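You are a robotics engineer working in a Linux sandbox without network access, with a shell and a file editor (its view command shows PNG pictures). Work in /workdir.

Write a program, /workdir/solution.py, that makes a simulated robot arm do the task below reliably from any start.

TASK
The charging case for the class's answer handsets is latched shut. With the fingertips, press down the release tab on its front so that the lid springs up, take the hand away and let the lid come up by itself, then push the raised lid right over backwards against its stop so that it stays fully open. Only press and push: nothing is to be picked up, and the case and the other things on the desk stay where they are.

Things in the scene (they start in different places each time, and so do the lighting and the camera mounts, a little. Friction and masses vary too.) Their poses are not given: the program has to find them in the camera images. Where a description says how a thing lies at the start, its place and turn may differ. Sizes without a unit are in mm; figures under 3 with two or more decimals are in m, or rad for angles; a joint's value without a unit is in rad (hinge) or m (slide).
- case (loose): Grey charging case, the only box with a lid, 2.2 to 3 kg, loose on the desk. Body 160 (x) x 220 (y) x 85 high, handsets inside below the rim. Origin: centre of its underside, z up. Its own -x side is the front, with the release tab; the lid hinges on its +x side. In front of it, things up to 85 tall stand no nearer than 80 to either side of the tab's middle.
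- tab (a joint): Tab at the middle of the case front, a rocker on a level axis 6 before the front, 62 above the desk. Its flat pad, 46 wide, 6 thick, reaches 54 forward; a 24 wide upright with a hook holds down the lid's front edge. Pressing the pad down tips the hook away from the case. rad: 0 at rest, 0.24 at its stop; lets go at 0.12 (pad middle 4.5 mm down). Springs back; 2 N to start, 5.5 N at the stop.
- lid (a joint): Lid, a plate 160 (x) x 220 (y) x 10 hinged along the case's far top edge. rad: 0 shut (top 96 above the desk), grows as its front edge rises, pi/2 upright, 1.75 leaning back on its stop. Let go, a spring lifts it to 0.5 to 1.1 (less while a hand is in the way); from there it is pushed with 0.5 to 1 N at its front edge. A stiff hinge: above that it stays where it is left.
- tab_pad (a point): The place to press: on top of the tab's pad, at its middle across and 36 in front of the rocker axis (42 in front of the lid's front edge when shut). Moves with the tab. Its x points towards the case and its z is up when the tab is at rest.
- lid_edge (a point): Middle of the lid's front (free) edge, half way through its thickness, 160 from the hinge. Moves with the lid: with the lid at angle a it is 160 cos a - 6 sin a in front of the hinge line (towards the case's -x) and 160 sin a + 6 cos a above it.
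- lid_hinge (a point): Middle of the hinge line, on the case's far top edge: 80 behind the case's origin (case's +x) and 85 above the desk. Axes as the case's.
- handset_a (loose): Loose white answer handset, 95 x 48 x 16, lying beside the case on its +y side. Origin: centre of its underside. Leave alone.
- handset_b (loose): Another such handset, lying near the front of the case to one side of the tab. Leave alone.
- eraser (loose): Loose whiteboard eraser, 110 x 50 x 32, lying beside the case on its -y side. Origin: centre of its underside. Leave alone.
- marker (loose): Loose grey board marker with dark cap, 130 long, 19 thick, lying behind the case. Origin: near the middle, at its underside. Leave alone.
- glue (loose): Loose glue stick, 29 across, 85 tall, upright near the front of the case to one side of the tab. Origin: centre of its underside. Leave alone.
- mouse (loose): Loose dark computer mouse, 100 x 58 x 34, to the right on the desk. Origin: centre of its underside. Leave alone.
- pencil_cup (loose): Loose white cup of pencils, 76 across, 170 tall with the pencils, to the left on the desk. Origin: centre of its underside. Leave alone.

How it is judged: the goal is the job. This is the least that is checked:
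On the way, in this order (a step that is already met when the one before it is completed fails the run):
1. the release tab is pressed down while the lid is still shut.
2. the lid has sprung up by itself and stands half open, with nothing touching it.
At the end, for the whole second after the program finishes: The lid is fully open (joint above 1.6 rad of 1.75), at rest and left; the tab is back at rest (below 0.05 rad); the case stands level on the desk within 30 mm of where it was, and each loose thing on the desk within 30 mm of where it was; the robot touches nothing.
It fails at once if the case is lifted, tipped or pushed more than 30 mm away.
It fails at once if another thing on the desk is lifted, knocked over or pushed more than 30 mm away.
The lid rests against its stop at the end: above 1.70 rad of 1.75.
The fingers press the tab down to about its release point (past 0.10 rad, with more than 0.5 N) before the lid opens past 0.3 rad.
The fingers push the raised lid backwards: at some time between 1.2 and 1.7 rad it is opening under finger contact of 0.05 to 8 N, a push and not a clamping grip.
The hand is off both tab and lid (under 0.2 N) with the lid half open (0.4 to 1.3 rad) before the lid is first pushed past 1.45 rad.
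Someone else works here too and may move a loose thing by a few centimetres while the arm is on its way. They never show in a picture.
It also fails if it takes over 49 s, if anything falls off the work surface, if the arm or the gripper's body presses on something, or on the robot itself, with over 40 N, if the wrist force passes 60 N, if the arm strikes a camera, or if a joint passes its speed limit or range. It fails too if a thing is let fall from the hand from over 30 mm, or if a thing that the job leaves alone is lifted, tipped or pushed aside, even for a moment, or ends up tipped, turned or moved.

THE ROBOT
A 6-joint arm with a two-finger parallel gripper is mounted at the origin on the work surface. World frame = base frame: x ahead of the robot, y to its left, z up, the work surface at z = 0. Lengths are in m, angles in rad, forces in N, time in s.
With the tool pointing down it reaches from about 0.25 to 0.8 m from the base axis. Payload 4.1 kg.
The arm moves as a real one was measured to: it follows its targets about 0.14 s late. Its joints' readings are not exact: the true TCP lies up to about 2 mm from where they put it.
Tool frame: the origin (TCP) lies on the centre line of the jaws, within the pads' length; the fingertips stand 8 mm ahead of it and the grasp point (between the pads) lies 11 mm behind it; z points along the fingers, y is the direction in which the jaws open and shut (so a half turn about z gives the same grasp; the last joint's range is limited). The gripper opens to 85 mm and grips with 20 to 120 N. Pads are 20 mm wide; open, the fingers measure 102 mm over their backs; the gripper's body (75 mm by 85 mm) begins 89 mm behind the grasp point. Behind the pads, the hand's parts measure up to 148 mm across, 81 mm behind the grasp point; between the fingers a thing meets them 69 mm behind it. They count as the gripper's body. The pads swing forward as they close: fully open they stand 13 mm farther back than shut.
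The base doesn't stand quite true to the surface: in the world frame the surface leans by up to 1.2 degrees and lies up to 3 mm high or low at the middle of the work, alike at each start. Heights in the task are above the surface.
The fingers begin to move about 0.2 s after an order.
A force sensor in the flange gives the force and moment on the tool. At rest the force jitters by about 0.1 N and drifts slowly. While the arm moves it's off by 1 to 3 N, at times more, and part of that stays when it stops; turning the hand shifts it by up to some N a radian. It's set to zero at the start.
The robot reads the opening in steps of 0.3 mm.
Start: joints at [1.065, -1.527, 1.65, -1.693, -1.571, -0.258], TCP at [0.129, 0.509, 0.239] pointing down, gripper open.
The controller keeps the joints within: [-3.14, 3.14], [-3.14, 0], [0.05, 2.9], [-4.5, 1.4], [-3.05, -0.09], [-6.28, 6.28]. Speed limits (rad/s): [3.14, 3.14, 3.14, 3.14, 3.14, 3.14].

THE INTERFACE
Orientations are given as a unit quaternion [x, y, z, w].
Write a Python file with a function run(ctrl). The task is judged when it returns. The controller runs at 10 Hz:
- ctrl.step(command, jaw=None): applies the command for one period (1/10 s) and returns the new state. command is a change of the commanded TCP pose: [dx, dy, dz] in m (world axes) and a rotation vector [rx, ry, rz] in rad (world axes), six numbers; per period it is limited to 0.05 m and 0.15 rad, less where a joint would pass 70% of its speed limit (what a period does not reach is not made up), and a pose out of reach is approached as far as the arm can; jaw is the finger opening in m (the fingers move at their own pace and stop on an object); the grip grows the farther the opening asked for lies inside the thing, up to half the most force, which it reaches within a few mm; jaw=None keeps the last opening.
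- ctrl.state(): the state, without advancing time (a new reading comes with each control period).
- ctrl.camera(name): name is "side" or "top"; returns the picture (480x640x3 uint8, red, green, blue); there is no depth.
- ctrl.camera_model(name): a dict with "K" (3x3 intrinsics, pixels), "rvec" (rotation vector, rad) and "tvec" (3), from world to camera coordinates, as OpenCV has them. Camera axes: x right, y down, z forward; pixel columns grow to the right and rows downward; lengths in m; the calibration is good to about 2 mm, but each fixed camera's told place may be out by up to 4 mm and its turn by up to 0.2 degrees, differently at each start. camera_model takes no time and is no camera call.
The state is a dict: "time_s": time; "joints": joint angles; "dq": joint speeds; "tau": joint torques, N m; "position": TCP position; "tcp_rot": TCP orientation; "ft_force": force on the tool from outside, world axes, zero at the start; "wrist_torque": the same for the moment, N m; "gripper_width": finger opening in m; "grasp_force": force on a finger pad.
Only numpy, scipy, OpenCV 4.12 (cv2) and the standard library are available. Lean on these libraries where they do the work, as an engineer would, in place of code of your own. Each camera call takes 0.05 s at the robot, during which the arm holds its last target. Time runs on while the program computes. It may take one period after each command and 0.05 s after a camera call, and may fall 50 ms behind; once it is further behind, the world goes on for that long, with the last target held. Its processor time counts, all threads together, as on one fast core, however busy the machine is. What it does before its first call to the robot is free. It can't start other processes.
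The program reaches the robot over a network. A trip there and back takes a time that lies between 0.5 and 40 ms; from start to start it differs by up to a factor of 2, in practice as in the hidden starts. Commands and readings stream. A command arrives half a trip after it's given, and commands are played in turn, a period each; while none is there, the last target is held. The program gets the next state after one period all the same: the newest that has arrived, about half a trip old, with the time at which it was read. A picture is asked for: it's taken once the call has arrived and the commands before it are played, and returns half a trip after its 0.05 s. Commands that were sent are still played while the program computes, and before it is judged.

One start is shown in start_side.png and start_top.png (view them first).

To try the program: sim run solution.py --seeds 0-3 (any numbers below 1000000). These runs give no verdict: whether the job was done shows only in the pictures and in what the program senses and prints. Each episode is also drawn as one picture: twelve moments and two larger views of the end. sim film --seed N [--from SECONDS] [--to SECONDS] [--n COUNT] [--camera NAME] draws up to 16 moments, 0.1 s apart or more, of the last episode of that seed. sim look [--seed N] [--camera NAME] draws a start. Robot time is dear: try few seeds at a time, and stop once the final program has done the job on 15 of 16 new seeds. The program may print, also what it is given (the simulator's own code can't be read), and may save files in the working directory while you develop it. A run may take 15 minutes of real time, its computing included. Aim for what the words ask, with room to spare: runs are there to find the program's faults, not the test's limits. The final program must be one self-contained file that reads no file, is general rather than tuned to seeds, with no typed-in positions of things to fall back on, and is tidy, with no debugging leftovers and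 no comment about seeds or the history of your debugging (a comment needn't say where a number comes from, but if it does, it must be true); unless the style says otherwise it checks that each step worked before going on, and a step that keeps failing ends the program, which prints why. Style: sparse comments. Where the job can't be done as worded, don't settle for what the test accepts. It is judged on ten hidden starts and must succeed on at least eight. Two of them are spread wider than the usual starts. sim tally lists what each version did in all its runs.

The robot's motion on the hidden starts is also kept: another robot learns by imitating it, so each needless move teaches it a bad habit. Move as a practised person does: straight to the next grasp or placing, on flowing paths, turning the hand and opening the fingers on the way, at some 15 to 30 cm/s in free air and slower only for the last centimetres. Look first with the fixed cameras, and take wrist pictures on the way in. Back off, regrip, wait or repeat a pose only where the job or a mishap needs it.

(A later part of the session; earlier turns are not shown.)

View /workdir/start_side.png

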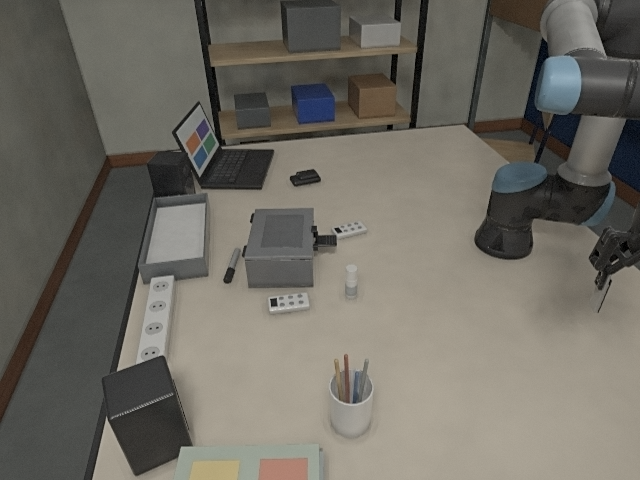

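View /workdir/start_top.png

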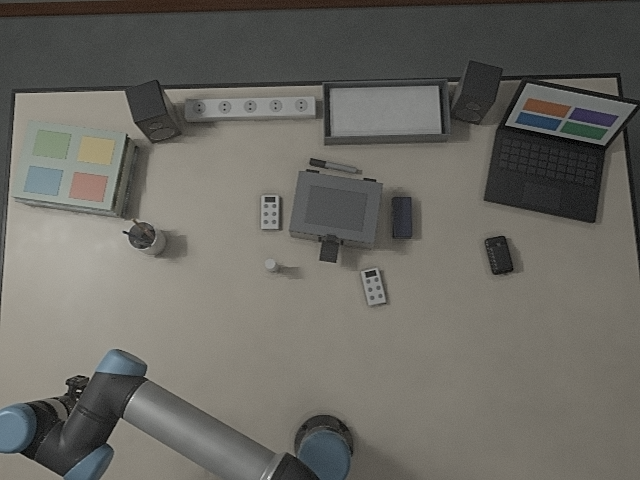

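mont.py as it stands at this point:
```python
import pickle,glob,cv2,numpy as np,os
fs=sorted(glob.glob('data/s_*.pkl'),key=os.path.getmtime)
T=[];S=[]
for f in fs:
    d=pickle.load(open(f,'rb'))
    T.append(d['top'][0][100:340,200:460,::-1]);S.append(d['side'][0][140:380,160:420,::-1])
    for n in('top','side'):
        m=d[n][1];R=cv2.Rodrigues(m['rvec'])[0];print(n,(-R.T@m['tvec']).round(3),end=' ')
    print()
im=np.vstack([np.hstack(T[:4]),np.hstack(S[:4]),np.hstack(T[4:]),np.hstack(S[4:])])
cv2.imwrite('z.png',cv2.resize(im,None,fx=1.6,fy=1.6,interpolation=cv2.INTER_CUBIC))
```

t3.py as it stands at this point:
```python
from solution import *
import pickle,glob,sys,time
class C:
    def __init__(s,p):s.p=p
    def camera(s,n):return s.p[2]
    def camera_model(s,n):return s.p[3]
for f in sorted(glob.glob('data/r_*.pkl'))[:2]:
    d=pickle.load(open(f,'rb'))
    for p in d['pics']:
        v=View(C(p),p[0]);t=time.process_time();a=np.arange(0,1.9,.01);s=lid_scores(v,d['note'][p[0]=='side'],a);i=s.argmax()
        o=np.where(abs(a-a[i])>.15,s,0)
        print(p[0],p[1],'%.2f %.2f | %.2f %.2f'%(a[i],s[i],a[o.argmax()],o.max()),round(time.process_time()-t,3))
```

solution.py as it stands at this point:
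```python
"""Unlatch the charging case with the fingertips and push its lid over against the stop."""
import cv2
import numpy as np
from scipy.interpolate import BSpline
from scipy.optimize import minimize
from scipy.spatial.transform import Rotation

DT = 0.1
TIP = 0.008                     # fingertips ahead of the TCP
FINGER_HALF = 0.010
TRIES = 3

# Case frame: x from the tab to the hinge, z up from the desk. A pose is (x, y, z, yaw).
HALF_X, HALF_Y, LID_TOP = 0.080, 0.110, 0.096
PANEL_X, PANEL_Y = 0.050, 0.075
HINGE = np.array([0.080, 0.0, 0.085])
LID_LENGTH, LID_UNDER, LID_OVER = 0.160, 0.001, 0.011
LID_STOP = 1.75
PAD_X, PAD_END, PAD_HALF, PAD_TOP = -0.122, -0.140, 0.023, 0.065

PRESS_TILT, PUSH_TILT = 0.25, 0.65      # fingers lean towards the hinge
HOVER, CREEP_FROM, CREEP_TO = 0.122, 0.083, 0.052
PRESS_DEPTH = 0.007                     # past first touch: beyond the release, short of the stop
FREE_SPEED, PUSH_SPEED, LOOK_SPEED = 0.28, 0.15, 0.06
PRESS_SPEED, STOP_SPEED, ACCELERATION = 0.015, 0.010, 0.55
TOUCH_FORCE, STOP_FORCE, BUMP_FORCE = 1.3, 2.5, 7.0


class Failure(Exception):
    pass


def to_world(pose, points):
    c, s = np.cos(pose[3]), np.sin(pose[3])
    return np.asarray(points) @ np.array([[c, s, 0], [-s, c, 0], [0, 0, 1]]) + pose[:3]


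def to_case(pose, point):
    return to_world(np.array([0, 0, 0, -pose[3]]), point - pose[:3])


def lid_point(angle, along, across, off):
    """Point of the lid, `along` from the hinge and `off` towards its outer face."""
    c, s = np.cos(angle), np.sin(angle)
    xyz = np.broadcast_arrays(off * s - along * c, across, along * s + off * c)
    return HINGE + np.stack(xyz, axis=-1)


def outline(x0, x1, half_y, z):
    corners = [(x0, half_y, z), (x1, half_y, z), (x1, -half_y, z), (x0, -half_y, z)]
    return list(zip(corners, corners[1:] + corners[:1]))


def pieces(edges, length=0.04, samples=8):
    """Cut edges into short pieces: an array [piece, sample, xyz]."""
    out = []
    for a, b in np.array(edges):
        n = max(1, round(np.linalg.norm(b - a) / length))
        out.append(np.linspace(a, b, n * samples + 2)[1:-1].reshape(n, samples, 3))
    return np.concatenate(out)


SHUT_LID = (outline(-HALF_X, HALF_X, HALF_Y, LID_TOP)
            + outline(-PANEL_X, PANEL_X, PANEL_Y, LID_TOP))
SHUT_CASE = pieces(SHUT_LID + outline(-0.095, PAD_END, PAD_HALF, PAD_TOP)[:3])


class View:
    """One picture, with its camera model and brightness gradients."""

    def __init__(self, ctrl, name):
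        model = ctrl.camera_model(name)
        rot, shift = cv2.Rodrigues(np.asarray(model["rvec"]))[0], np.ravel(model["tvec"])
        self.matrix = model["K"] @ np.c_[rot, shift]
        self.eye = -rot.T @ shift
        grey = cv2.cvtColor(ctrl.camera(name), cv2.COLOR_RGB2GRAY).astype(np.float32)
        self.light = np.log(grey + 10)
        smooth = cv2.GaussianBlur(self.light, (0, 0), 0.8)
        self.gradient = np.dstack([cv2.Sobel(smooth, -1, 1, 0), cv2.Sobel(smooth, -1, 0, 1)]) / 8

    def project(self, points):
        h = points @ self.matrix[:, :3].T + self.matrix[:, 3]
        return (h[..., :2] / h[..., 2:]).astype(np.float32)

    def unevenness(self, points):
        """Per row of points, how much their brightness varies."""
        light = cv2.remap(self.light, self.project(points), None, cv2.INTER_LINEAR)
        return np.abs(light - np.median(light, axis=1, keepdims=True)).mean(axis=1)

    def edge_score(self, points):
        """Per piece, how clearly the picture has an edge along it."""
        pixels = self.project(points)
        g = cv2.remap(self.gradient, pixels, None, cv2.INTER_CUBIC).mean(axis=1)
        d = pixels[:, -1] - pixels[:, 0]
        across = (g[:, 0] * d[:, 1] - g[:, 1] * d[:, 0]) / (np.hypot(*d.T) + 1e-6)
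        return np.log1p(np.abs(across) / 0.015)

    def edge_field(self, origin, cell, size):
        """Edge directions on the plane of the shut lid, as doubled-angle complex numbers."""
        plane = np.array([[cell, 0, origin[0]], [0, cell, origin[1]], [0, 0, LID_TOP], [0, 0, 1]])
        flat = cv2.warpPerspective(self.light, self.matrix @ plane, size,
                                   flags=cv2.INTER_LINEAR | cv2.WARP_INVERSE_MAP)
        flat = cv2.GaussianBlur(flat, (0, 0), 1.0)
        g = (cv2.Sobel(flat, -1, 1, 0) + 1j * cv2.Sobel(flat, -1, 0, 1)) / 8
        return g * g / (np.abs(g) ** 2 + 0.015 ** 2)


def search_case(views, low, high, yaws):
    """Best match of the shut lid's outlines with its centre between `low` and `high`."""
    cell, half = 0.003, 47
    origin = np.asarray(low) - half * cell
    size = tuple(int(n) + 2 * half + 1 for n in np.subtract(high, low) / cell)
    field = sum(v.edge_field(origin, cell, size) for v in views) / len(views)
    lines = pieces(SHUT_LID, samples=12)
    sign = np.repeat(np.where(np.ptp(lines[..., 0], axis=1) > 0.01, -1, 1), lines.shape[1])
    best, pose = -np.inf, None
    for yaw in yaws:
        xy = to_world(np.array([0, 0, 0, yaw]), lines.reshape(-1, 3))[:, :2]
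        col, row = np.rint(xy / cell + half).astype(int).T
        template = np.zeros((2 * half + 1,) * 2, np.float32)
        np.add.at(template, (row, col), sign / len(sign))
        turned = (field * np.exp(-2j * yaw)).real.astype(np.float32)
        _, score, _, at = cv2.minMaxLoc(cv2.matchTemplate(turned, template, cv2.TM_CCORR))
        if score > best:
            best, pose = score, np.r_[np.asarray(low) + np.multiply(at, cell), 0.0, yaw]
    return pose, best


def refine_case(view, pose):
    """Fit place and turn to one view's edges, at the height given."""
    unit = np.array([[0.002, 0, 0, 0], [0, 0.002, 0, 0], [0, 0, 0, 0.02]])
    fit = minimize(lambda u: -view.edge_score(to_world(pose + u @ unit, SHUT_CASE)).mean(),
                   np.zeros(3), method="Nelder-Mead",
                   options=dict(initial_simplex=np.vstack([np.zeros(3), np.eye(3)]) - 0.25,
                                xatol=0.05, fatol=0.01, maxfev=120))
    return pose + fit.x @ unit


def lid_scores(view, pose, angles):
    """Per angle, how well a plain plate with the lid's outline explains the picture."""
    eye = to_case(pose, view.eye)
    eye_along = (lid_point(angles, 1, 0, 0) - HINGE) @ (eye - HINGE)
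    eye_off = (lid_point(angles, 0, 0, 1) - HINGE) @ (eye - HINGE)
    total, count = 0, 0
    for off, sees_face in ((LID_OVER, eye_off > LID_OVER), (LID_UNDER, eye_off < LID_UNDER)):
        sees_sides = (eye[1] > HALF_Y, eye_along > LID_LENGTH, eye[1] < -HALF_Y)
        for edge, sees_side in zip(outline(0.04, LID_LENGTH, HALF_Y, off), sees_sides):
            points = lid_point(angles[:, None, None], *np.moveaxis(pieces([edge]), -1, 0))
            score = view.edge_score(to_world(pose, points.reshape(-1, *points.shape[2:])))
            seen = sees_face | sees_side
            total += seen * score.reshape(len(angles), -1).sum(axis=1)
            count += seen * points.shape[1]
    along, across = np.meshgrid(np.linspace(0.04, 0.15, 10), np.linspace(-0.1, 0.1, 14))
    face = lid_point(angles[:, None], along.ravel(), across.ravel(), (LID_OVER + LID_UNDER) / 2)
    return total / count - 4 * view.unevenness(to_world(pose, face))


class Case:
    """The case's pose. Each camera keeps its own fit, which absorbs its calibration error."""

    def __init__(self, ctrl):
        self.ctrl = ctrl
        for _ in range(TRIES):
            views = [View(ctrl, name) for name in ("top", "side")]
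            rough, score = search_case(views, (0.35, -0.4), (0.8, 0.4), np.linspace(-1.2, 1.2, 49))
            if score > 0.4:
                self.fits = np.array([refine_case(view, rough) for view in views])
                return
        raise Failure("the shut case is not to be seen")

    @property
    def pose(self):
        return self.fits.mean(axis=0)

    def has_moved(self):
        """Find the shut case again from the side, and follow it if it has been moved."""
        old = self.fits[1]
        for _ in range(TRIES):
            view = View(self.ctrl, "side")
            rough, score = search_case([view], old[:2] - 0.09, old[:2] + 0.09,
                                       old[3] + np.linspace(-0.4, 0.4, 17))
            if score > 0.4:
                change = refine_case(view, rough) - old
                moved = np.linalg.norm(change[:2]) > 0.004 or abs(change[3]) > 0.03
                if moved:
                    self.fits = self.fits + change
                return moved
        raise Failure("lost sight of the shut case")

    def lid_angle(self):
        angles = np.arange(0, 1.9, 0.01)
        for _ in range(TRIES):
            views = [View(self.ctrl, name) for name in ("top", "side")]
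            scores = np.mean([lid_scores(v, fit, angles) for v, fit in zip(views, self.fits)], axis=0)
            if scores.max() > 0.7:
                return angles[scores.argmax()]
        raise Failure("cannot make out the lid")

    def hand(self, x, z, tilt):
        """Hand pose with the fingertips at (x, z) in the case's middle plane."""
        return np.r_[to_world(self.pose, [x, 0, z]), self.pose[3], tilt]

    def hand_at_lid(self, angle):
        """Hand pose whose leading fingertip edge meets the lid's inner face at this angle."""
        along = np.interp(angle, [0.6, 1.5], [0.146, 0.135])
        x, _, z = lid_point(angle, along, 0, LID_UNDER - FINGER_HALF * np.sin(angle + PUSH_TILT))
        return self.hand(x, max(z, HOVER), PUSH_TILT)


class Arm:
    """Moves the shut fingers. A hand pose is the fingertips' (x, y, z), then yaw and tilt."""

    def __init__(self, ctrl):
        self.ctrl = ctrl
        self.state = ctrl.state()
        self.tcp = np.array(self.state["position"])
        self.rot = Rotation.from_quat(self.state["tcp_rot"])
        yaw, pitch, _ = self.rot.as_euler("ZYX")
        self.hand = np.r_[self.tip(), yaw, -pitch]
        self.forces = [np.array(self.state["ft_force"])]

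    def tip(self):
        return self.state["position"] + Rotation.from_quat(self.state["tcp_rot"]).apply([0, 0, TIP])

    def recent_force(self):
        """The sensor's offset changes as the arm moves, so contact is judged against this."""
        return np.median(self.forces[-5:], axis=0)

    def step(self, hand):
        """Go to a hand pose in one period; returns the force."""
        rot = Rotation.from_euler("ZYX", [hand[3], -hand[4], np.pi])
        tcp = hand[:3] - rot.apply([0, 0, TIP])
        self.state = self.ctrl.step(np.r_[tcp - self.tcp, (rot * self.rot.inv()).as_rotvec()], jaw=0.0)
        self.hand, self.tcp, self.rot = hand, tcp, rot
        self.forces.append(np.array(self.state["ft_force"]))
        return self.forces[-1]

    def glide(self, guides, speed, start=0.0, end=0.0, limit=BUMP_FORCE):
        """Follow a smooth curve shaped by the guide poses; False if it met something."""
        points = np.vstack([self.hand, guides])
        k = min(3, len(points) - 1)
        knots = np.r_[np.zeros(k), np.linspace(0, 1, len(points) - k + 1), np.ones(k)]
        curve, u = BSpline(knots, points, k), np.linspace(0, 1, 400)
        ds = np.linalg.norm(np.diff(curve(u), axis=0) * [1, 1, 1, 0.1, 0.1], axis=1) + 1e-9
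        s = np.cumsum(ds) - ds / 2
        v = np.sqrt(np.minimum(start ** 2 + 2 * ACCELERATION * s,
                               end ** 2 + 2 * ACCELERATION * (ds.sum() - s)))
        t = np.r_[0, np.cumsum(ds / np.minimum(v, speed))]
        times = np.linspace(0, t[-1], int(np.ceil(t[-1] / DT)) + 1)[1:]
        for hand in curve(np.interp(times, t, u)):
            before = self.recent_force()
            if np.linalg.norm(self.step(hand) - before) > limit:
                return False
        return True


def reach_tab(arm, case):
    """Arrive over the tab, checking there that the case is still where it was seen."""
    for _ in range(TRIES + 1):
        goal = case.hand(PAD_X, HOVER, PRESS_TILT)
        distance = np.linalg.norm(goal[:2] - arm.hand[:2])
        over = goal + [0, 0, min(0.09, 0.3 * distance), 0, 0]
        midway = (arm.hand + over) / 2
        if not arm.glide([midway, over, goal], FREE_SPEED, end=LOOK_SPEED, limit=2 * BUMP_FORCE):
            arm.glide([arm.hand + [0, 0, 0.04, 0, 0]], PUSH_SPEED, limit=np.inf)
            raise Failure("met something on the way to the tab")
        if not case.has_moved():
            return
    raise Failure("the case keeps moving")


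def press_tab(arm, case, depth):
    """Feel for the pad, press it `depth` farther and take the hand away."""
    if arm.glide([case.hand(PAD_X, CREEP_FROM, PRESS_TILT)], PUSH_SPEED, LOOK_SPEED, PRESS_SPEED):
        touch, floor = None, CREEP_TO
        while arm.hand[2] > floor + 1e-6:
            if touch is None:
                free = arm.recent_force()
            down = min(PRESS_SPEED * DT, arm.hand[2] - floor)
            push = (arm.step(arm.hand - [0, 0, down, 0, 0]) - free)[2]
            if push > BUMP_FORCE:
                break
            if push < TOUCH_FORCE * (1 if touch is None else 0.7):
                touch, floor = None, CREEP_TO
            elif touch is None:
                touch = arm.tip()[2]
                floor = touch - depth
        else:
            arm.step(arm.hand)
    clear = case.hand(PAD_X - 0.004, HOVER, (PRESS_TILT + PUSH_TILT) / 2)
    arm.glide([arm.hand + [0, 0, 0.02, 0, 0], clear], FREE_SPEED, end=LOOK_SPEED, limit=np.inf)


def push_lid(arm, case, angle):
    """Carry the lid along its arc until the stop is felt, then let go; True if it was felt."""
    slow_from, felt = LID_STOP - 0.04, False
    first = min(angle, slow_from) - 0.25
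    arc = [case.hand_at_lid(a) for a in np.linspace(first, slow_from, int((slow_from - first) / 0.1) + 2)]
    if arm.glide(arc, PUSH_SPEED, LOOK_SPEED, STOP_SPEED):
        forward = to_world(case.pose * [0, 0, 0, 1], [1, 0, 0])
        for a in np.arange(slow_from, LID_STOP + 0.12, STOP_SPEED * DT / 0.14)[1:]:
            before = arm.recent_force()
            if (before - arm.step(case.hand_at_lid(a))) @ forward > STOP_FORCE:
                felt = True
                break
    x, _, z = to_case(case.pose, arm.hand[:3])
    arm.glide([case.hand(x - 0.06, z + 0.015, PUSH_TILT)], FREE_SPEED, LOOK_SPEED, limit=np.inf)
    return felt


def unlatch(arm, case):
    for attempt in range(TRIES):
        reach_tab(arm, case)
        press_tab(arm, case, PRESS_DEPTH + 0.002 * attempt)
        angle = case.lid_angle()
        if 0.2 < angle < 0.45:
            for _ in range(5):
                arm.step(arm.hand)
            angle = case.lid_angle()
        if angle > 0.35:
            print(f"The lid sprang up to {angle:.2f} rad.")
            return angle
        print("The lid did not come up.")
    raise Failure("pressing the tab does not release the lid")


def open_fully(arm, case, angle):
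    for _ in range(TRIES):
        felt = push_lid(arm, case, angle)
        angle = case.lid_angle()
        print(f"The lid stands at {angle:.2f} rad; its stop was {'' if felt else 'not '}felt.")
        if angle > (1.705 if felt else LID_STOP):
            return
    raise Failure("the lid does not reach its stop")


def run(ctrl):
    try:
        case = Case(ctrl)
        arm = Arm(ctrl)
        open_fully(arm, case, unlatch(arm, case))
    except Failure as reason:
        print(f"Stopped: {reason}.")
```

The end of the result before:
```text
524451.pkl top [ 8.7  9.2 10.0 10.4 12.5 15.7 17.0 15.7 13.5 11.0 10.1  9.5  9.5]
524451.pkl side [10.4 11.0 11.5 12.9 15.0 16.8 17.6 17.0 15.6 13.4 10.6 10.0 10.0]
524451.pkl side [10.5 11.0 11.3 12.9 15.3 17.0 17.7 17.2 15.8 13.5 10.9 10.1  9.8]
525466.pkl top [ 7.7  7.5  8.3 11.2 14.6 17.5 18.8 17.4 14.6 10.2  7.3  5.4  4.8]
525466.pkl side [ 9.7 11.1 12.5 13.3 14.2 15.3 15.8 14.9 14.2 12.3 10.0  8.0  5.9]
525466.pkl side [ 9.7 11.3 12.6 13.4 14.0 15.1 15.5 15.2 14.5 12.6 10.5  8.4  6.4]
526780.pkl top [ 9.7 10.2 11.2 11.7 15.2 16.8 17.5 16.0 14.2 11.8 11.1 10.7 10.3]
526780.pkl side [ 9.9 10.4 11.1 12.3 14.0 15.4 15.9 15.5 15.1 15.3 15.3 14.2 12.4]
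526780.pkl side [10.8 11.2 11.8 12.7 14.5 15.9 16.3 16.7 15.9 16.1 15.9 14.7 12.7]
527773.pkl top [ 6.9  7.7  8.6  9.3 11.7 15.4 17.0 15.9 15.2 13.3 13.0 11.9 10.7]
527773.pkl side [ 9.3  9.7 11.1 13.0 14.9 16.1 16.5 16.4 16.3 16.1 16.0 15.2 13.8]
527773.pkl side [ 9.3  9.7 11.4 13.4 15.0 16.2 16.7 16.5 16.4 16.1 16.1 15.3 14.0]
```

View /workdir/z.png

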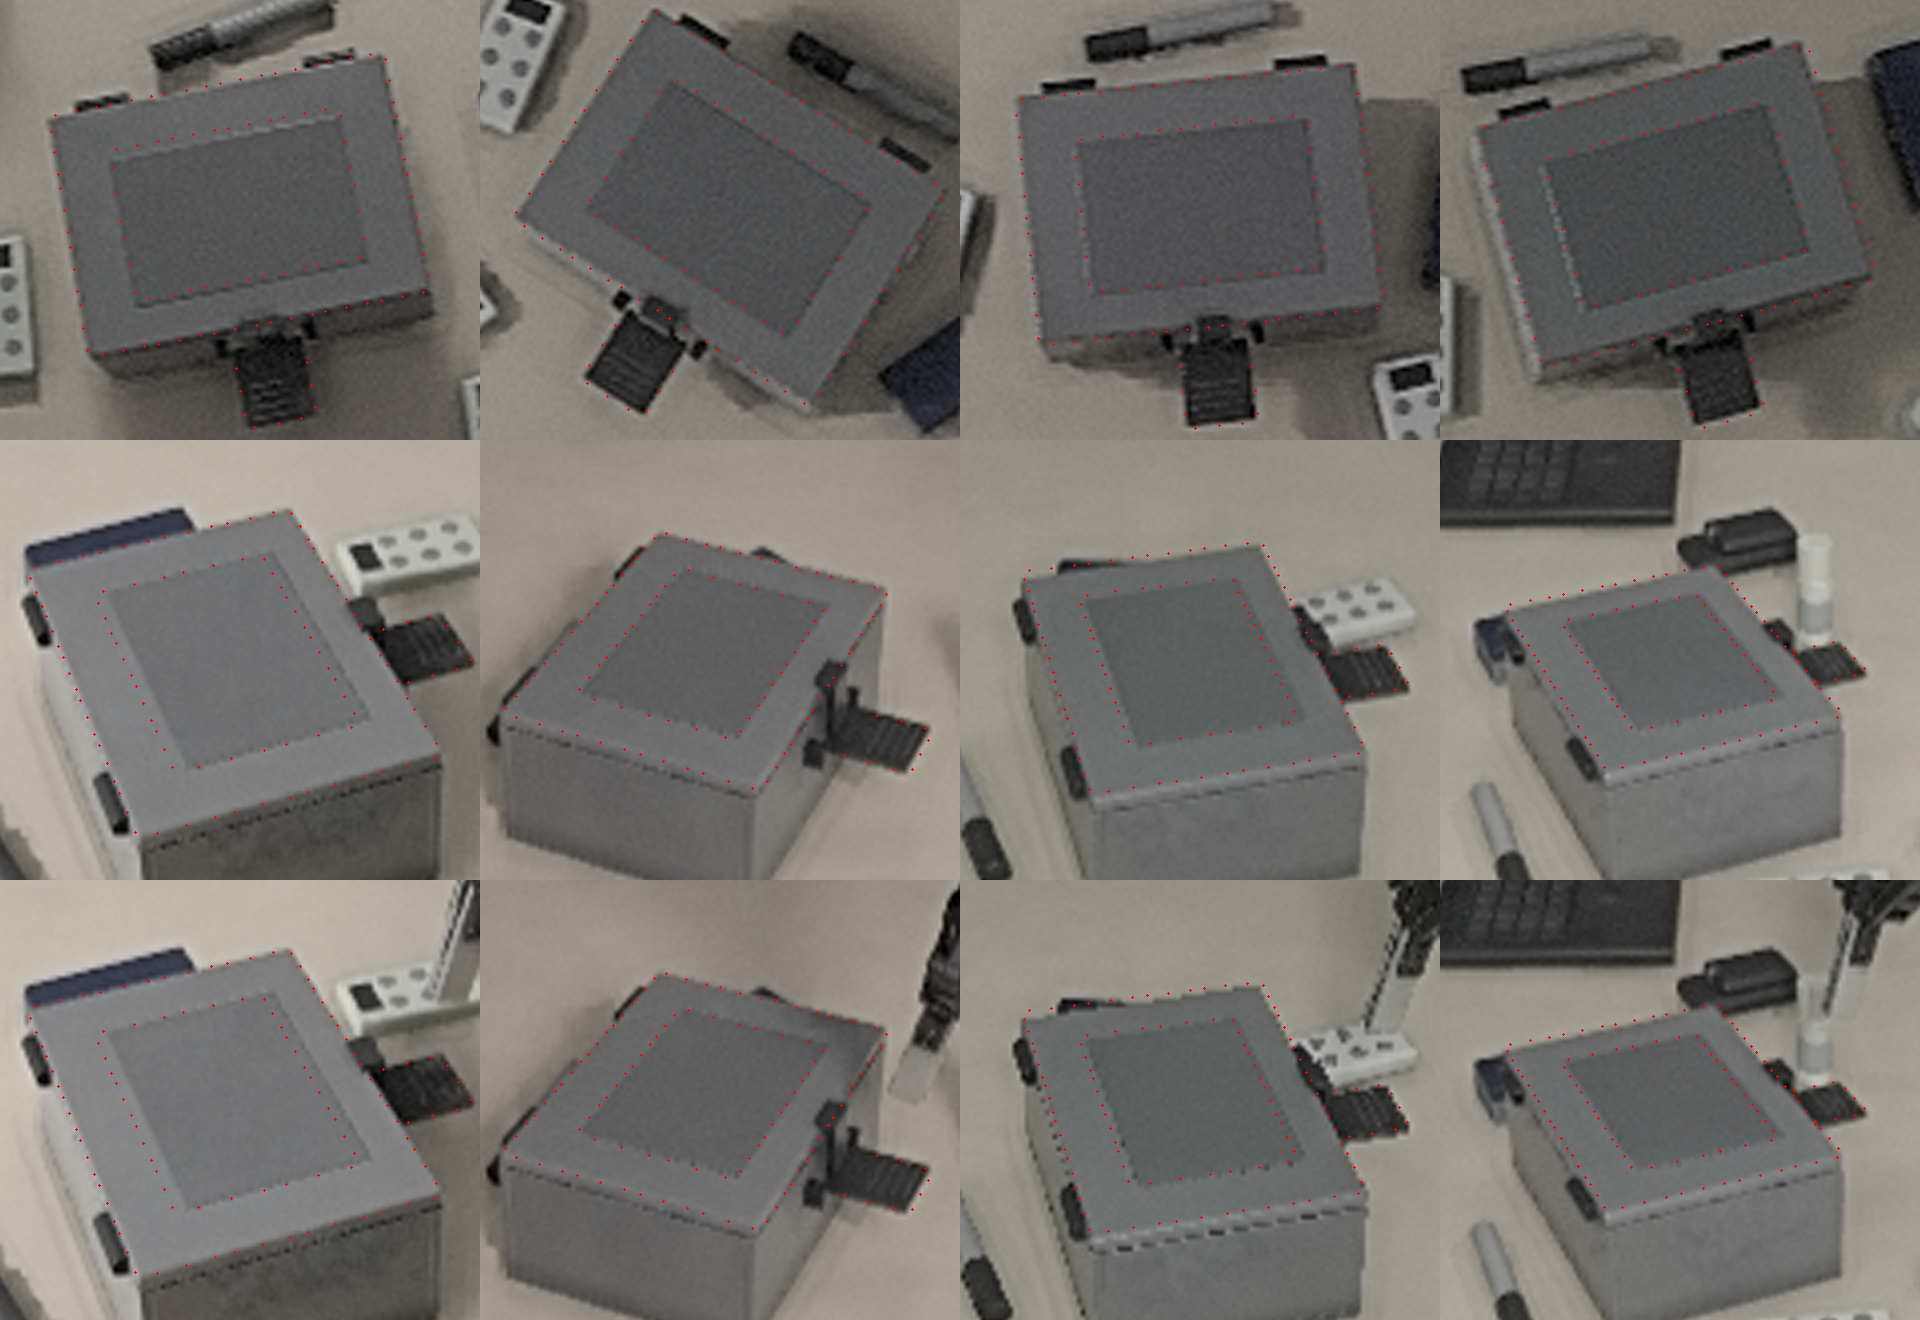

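```bash
cd /workdir; cat > t5.py <<'E'
from solution import *
import pickle,glob,sys,os
np.set_printoptions(precision=1,suppress=True,linewidth=200,floatmode='fixed')
class C:
    def __init__(s,d):s.d=d
    def camera(s,n):return s.d[n][0]
    def camera_model(s,n):return s.d[n][1]
def model(eye,hx=.08,hy=.11,px=.05,py=.075,ox=0,pz=.096):
    sees=(eye[1]>HALF_Y,eye[0]>HALF_X,eye[1]<-HALF_Y,eye[0]<-HALF_X)
    e=[b if s else t for t,b,s in zip(outline(-hx,hx,hy,LID_TOP),outline(-hx,hx,hy,0),sees)]
    return pieces(e+outline(-px+ox,px+ox,py,pz)+outline(-0.095, PAD_END, PAD_HALF, PAD_TOP)[:3])
import solution
D=[]
for f in sorted(glob.glob('data/s_*.pkl'),key=os.path.getmtime):
    c=C(pickle.load(open(f,'rb')));V=[View(c,n) for n in('top','side')]
    p,s=search_case(V,(.35,-.4),(.8,.4),np.arange(-1.2,1.21,.05));R=[]
    for v in V:
        solution.SHUT_CASE=M=model(to_case(p,v.eye))
        r=np.array([refine_case(v,p+np.random.uniform(-1,1,4)*[.004,.004,0,.025]) for _ in range(20)])
        m=np.median(r,0);R.append(m);print(np.ptp(r,axis=0)[[0,1,3]]*1000,end=' ')
        D.append((v,m))
    print('diff',(R[1]-R[0])*1000,np.array([v.edge_score(to_world(m+[0,dy*.001,0,0],M)).mean()*10 for dy in range(-12,13,2)]))
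for k in(0,1):
  for name,E in(('lid',outline(-.08,.08,.11,.096)),('bot',outline(-.08,.08,.11,0)),('panel',outline(-.05,.05,.075,.096)),('pad',outline(-.095,-.14,.023,.065)[:3])):
    o=[]
    for j,e in enumerate(E):
        n=np.array([0,1,0] if j%2==0 else [1,0,0]);ds=np.arange(-8,8.1,.5)
        o.append(ds[np.argmax([np.mean([v.edge_score(to_world(m,pieces([e])+n*d*.001)).mean() for v,m in D[k::2]]) for d in ds])])
    print(k,name,np.array(o))
E
python3 t5.py
```

```text
[ 8.1  3.6 68.1] [ 7.5  1.7 32.2] diff [ 1.5 -8.5  0.0 27.0] [10.3 10.5 10.4 10.9 13.5 15.8 16.7 15.9 14.0 11.4  9.6  8.7  8.9]
[0.2 0.2 2.9] [ 2.6  2.0 43.3] diff [0.3 2.7 0.0 3.4] [12.2 12.8 13.5 14.3 16.4 17.3 18.0 17.3 16.8 15.2 13.4 11.6 10.4]
[ 1.6  2.9 23.3] [ 1.6  0.4 29.2] diff [-5.4 -0.9  0.0 -5.8] [ 9.0  9.6 11.2 13.8 15.7 17.5 18.3 17.7 15.9 13.5 10.4  7.3  5.1]
[ 3.5  5.8 40.9] [ 4.4  3.1 35.4] diff [-2.1  0.9  0.0  8.0] [11.4 11.6 12.0 15.0 17.3 18.6 19.0 18.9 18.3 17.1 15.5 13.5 11.7]
[ 5.3  8.7 28.2] [0.1 0.2 3.8] diff [ 1.7  2.1  0.0 20.0] [10.1 10.1 11.3 13.1 16.0 17.6 18.1 17.2 16.3 15.0 12.8 10.3  8.6]
[0.3 1.5 4.6] [0.1 0.2 1.8] diff [-0.1 -3.7  0.0  7.5] [10.4 11.2 12.2 12.9 14.3 16.8 17.5 16.9 15.3 13.4 11.4  9.9  9.6]
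[ 3.3  0.3 36.6] [ 2.6  1.7 12.5] diff [0.5 3.5 0.0 3.6] [10.9 11.0 11.0 12.5 15.9 18.0 18.7 18.1 16.5 14.7 12.3 10.5  9.1]
[0.5 3.0 8.8] [0.1 0.1 1.6] diff [-0.2  2.1  0.0  6.8] [11.8 11.5 12.3 13.7 16.3 18.6 19.3 18.6 16.6 13.7 11.4 10.4  9.5]
0 lid [0.0 3.0 4.5 4.5]
0 bot [ 8.0 -8.0 -4.0 -3.0]
0 panel [-0.5 -1.0  0.0 -2.0]
0 pad [0.0 2.5 1.5]
1 lid [5.0 3.5 0.0 2.5]
1 bot [ 0.5  2.0 -1.0 -2.0]
1 panel [-1.5 -2.0 -0.5 -3.0]
1 pad [2.0 2.0 0.5]
```

```bash
cd /workdir; sed -i 's/sees=(eye\[1\]>HALF_Y,eye\[0\]>HALF_X,eye\[1\]<-HALF_Y,eye\[0\]<-HALF_X)/sees=np.array([eye[1],eye[0],-eye[1],-eye[0]])>0.5*eye[2]/; s/ox=0,pz/ox=-.005,pz/; s/outline(-.05,.05,.075,.096)/outline(-.055,.045,.075,.096)/' t5.py
sed -i 's/^PANEL_X, PANEL_Y = .*/PANEL = (-0.055, 0.045, 0.075)         # darker field on the lid: x from, x to, half width/; s/outline(-PANEL_X, PANEL_X, PANEL_Y, LID_TOP)/outline(*PANEL, LID_TOP)/' solution.py; python3 t5.py
```

```text
[0.1 0.2 1.7] [0.1 0.2 3.2] diff [ 5.5 -7.3  0.0  4.8] [13.5 14.2 14.3 15.2 17.8 19.7 20.4 19.6 17.5 14.7 12.5 11.0 11.0]
[ 0.8  0.8 13.0] [0.2 0.3 2.0] diff [-2.0  2.7  0.0  6.0] [13.6 14.5 15.2 16.0 18.1 18.9 19.5 19.2 18.5 16.9 15.0 13.2 12.0]
[0.1 0.2 1.8] [0.2 0.2 2.4] diff [-5.0 -1.6  0.0 25.8] [ 8.2  9.5 11.2 14.2 16.1 17.5 18.0 17.4 15.2 13.2 10.6  8.7  7.3]
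[0.1 0.2 1.2] [0.3 0.3 2.5] diff [-2.6  1.1  0.0  3.2] [12.3 13.4 14.9 17.2 18.7 19.8 20.2 19.9 19.0 17.4 15.5 13.1 11.5]
[ 1.9  1.6 24.5] [ 1.1  0.2 18.1] diff [0.9 0.3 0.0 7.4] [ 9.2 10.2 11.9 14.3 17.2 19.3 19.5 19.2 17.7 15.6 12.8 10.2  9.0]
[ 1.2  1.5 28.9] [0.1 0.2 2.0] diff [-1.1 -4.4  0.0  4.5] [12.6 13.1 13.7 14.5 15.9 18.1 18.7 18.2 16.6 14.3 12.0 10.4  9.7]
[ 2.3  1.3 39.5] [0.2 0.2 1.3] diff [-0.4  3.1  0.0 -4.6] [ 8.8  9.7 11.3 14.3 17.6 19.5 20.1 19.5 18.0 15.8 12.8 10.3  8.6]
[0.2 0.2 3.6] [0.1 0.3 2.0] diff [-1.3  0.3  0.0  1.0] [12.3 12.5 13.1 14.6 17.7 20.1 20.8 20.1 18.2 15.6 13.3 12.2 11.2]
0 lid [0.0 6.5 0.5 1.5]
0 bot [ 8.0 -8.0 -4.5 -6.0]
0 panel [-1.0  0.5 -0.5  0.0]
0 pad [0.0 0.0 1.0]
1 lid [5.0 0.5 0.0 0.0]
1 bot [ 0.0  1.0 -1.0 -5.0]
1 panel [-2.0  0.5 -1.0 -1.0]
1 pad [ 2.0 -0.5  0.5]
```

```bash
cd /workdir; python3 - <<'E'
s=open('solution.py').read()
a=s.index("SHUT_LID = ");b=s.index("class View")
s=s[:a]+'''def shut_edges(eye):
    """The case's outline from `eye`, with the lid's panel and the tab's pad."""
    sees_wall = np.array([eye[1], eye[0], -eye[1], -eye[0]]) > 0.5 * eye[2]
    top, foot = (outline(-HALF_X, HALF_X, HALF_Y, z) for z in (LID_TOP, 0.0))
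    body = [f if seen else t for t, f, seen in zip(top, foot, sees_wall)]
    pad = outline(PAD_ROOT, PAD_END, PAD_HALF, PAD_TOP)[:3]
    return pieces(body + outline(*PANEL, LID_TOP) + pad)


'''+s[b:]
s=s.replace("PAD_X, PAD_END, PAD_HALF, PAD_TOP = -0.122, -0.140,","PAD_ROOT, PAD_X, PAD_END, PAD_HALF, PAD_TOP = -0.095, -0.122, -0.140,")
s=s.replace("pieces(SHUT_LID, samples=12)","pieces(outline(-HALF_X, HALF_X, HALF_Y, LID_TOP) + outline(*PANEL, LID_TOP), samples=12)")
s=s.replace('''edges, at the height given."""
''','''edges."""
    edges = shut_edges(to_case(pose, view.eye))
''').replace("SHUT_CASE","edges")
s=s.replace("> 0.004 or abs(change[3]) > 0.03","> 0.005 or abs(change[3]) > 0.04")
open('solution.py','w').write(s)
E
sed -i 's/^import solution//' t5.py
cat solution.py wrap.py > dev.py; sim run dev.py --seeds 10-15 | grep -v -e drawn -e data/ -e printed; python3 rep.py 6
```

View /workdir/z.png

```text
seed 10: ran (11.06 s, 0.07 s of it while the program computed)
  peaks (forces smoothed over 0.04 s; joint_speed as a share of its limit): {'wrist_N': 7.14, 'joint_speed': 0.23}
    The lid sprang up to 0.73 rad.
    The lid stands at 1.79 rad; its stop was felt.
seed 11: ran (10.85 s, 0.06 s of it while the program computed)
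  peaks (forces smoothed over 0.04 s; joint_speed as a share of its limit): {'wrist_N': 5.98, 'joint_speed': 0.19}
    The lid sprang up to 0.91 rad.
    The lid stands at 1.79 rad; its stop was felt.
seed 12: ran (10.2 s, 0.07 s of it while the program computed)
  peaks (forces smoothed over 0.04 s; joint_speed as a share of its limit): {'wrist_N': 5.51, 'joint_speed': 0.18}
    The lid sprang up to 0.83 rad.
    The lid stands at 1.77 rad; its stop was felt.
seed 13: ran (9.87 s)
  peaks (forces smoothed over 0.04 s; joint_speed as a share of its limit): {'wrist_N': 7.38, 'joint_speed': 0.18}
    The lid sprang up to 0.76 rad.
    The lid stands at 1.76 rad; its stop was felt.
seed 14: ran (10.88 s, 0.06 s of it while the program computed)
  peaks (forces smoothed over 0.04 s; joint_speed as a share of its limit): {'wrist_N': 5.66, 'joint_speed': 0.29}
    The lid sprang up to 0.86 rad.
    The lid stands at 1.77 rad; its stop was felt.
seed 15: ran (10.82 s, 0.05 s of it while the program computed)
  peaks (forces smoothed over 0.04 s; joint_speed as a share of its limit): {'wrist_N': 7.51, 'joint_speed': 0.23}
    The lid sprang up to 0.81 rad.
    The lid stands at 1.76 rad; its stop was felt.
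6 run
626949 pose [ 601  130 -394] dcam [-6.1 -2.8] moved [0.0 0.0 0.0] touch 70.3 bot 63.7 F 4.3 | stop x 97.4 F 7.3 | q3 2.20 0.75/1.6 0.77/1.6 1.76/1.4 1.76/1.9
627900 pose [ 588  187 -154] dcam [ 1.2 -5.0] moved [0.0 0.0 0.0] touch 70.1 bot 63.6 F 3.4 | stop x 101.4 F 4.9 | q3 2.26 0.82/2.4 0.83/2.2 1.76/2.5 1.78/1.5
629354 pose [ 584  -69 -366] dcam [-0.0  4.7] moved [0.0 0.0 0.0] touch 70.2 bot 63.6 F 2.9 | stop x 103.6 F 7.0 | q3 2.40 0.74/2.4 0.73/1.3 1.76/1.6 1.79/1.4
630801 pose [ 598  -59 -826] dcam [ 8.1 -3.8] moved [0.0 0.0 0.0] touch 70.2 bot 63.6 F 3.5 | stop x 101.4 F 4.8 | q3 2.16 0.91/2.3 0.90/1.6 1.79/1.7 1.80/1.9
643778 pose [539   3 505] dcam [ 2.6 -5.9] moved [0.0 0.0 0.0] touch 70.4 bot 63.6 F 3.9 | stop x 101.6 F 4.4 | q3 2.38 0.86/2.3 0.88/1.8 1.77/2.5 1.78/1.4
647177 pose [ 548  -17 -349] dcam [-1.8 -1.3] moved [0.0 0.0 0.0] touch 70.3 bot 63.6 F 3.1 | stop x 103.5 F 6.3 | q3 2.46 0.81/1.7 0.81/1.9 1.76/2.3 1.76/2.2
```

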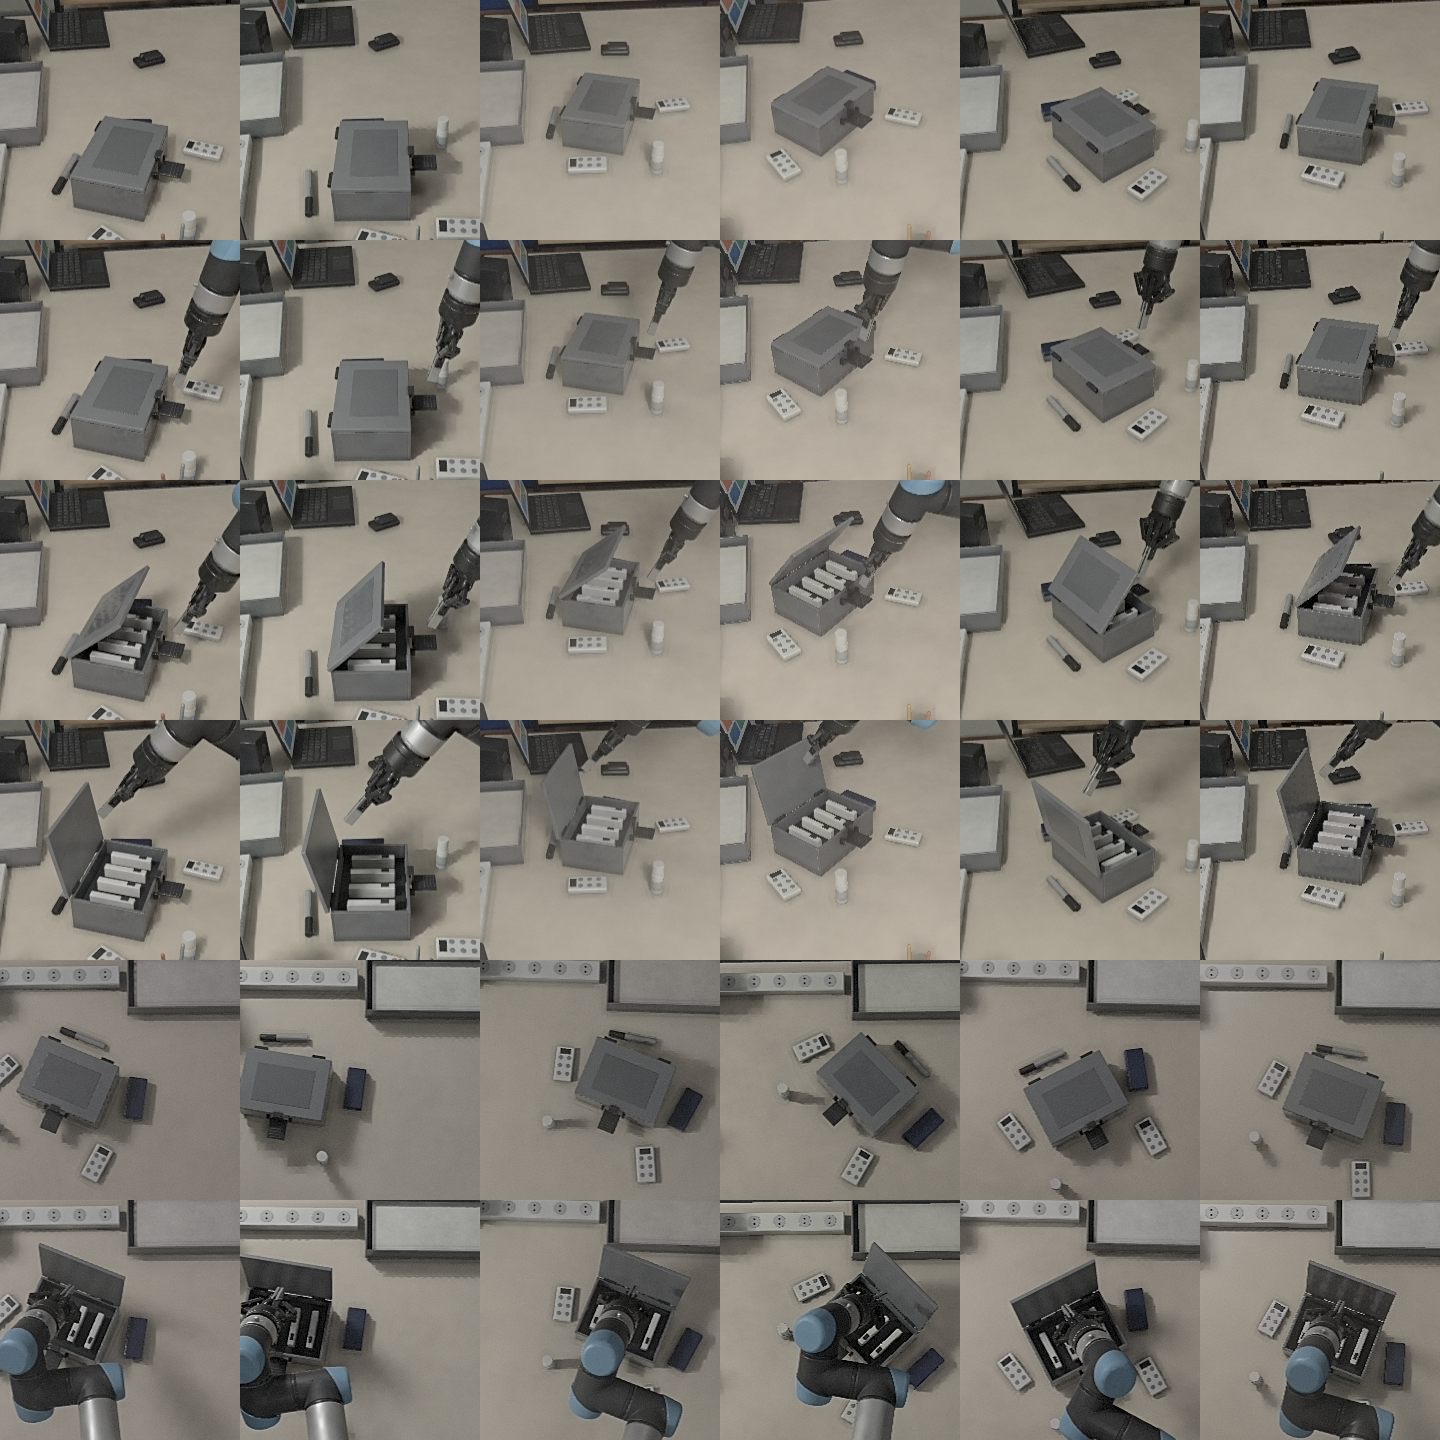

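```bash
cd /workdir; cat > t6.py <<'E'
from solution import *
import pickle,glob,sys
np.set_printoptions(precision=1,suppress=True,linewidth=200,floatmode='fixed')
class C:
    def __init__(s,p):s.p=p
    def camera(s,n):return s.p[2]
    def camera_model(s,n):return s.p[3]
def body(v,p):
    eye=to_case(p,v.eye);sees=np.array([eye[1],eye[0],-eye[1],-eye[0]])>.1
    E=[e for e,s in zip(outline(-.08,.08,.11,0),sees) if s]+[((x,.11,0),(x,.11,.08)) for x in(-.08,.08)]+outline(PAD_ROOT,PAD_END,PAD_HALF,PAD_TOP)[:3]
    E=pieces(E);U=np.array([.001,.001,0,0])
    return minimize(lambda u:-v.edge_score(to_world(p+np.r_[u,0,0]*U,E)).mean(),[0,0],method='Nelder-Mead',options=dict(initial_simplex=[[-1,-1],[1,0],[0,1]])).x
for f in sorted(glob.glob('data/r_*.pkl'))[-int(sys.argv[1]):]:
    d=pickle.load(open(f,'rb'));V=[View(C(p),p[0]) for p in d['pics']]
    p,s=search_case(V[:2],(0.35, -0.4), (0.8, 0.4), np.linspace(-1.2, 1.2, 49));fit=refine_case(V[1],p)
    err=[];S=[]
    for k in range(12):
        old=fit+np.random.uniform(-1,1,4)*[.06,.06,0,.3]
        r,s2=search_case([V[2]],old[:2]-.09,old[:2]+.09,old[3]+np.linspace(-.4,.4,17));S.append(s2);err.append(abs(refine_case(V[2],r)-fit))
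    s3=search_case([V[-1]],fit[:2]-.09,fit[:2]+.09,fit[3]+np.linspace(-.4,.4,17))[1]
    print(f[-10:],'first %.2f hover %.2f open %.2f'%(s,min(S),s3),np.max(err,0)*1000,'case shift',body(V[-1],fit)-body(V[2],fit))
E
python3 t6.py 10
cat > fault.py <<'E'

_init=Case.__init__
def _stale(self,ctrl):
    _init(self,ctrl); self.fits=self.fits+[0.035,-0.025,0,0.15]
Case.__init__=_stale
_press=press_tab; _n=[]
def press_tab(arm,case,depth):
    _n.append(1); _press(arm,case,0.001 if len(_n)==1 else depth)
_push=push_lid; _m=[]
def push_lid(arm,case,angle):
    global LID_STOP
    _m.append(1); LID_STOP=1.45 if len(_m)==1 else 1.75
    r=_push(arm,case,angle); LID_STOP=1.75; return r
E
cat solution.py fault.py wrap.py > devf.py; sim run devf.py --seeds 11,14
```

```text
524451.pkl first 0.68 hover 0.80 open 0.70 [0.1 0.2 0.0 1.1] case shift [ 0.2 -0.3]
525466.pkl first 0.66 hover 0.65 open 0.62 [ 1.1  1.6  0.0 24.7] case shift [ 1.1 -0.7]
526780.pkl first 0.70 hover 0.65 open 0.61 [0.3 1.6 0.0 8.3] case shift [ 0.1 -0.0]
527773.pkl first 0.73 hover 0.74 open 0.56 [0.6 0.5 0.0 2.9] case shift [1.2 0.8]
626949.pkl first 0.59 hover 0.69 open 0.63 [0.2 0.3 0.0 2.0] case shift [ 0.4 -0.3]
627900.pkl first 0.74 hover 0.74 open 0.63 [0.3 0.8 0.0 5.5] case shift [ 1.2 -0.3]
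629354.pkl first 0.65 hover 0.61 open 0.58 [ 1.4  1.7  0.0 58.6] case shift [ 0.8 -0.2]
630801.pkl first 0.62 hover 0.62 open 0.43 [0.5 0.3 0.0 1.9] case shift [ 0.6 -0.8]
643778.pkl first 0.72 hover 0.70 open 0.48 [0.1 0.3 0.0 1.9] case shift [1.5 0.6]
647177.pkl first 0.74 hover 0.66 open 0.55 [ 1.0  0.6  0.0 17.9] case shift [-0.1 -0.1]
seed 11: ran (18.17 s, 0.06 s of it while the program computed)
  peaks (forces smoothed over 0.04 s; joint_speed as a share of its limit): {'wrist_N': 5.99, 'joint_speed': 0.23}
  printed:
    The lid did not come up.
    The lid sprang up to 0.91 rad.
    The lid stands at 1.61 rad; its stop was not felt.
    The lid stands at 1.79 rad; its stop was felt.
    /workdir/data/r_1799217710793.pkl
seed 14: ran (18.13 s, 0.06 s of it while the program computed)
  peaks (forces smoothed over 0.04 s; joint_speed as a share of its limit): {'wrist_N': 5.52, 'joint_speed': 0.29}
  printed:
    The lid did not come up.
    The lid sprang up to 0.87 rad.
    The lid stands at 1.57 rad; its stop was not felt.
    The lid stands at 1.77 rad; its stop was felt.
    /workdir/data/r_1799217707457.pkl
seed 11 drawn, picture: /workdir/pics/film_22_11.png
seed 14 drawn, picture: /workdir/pics/film_22_14.png
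2 run
```

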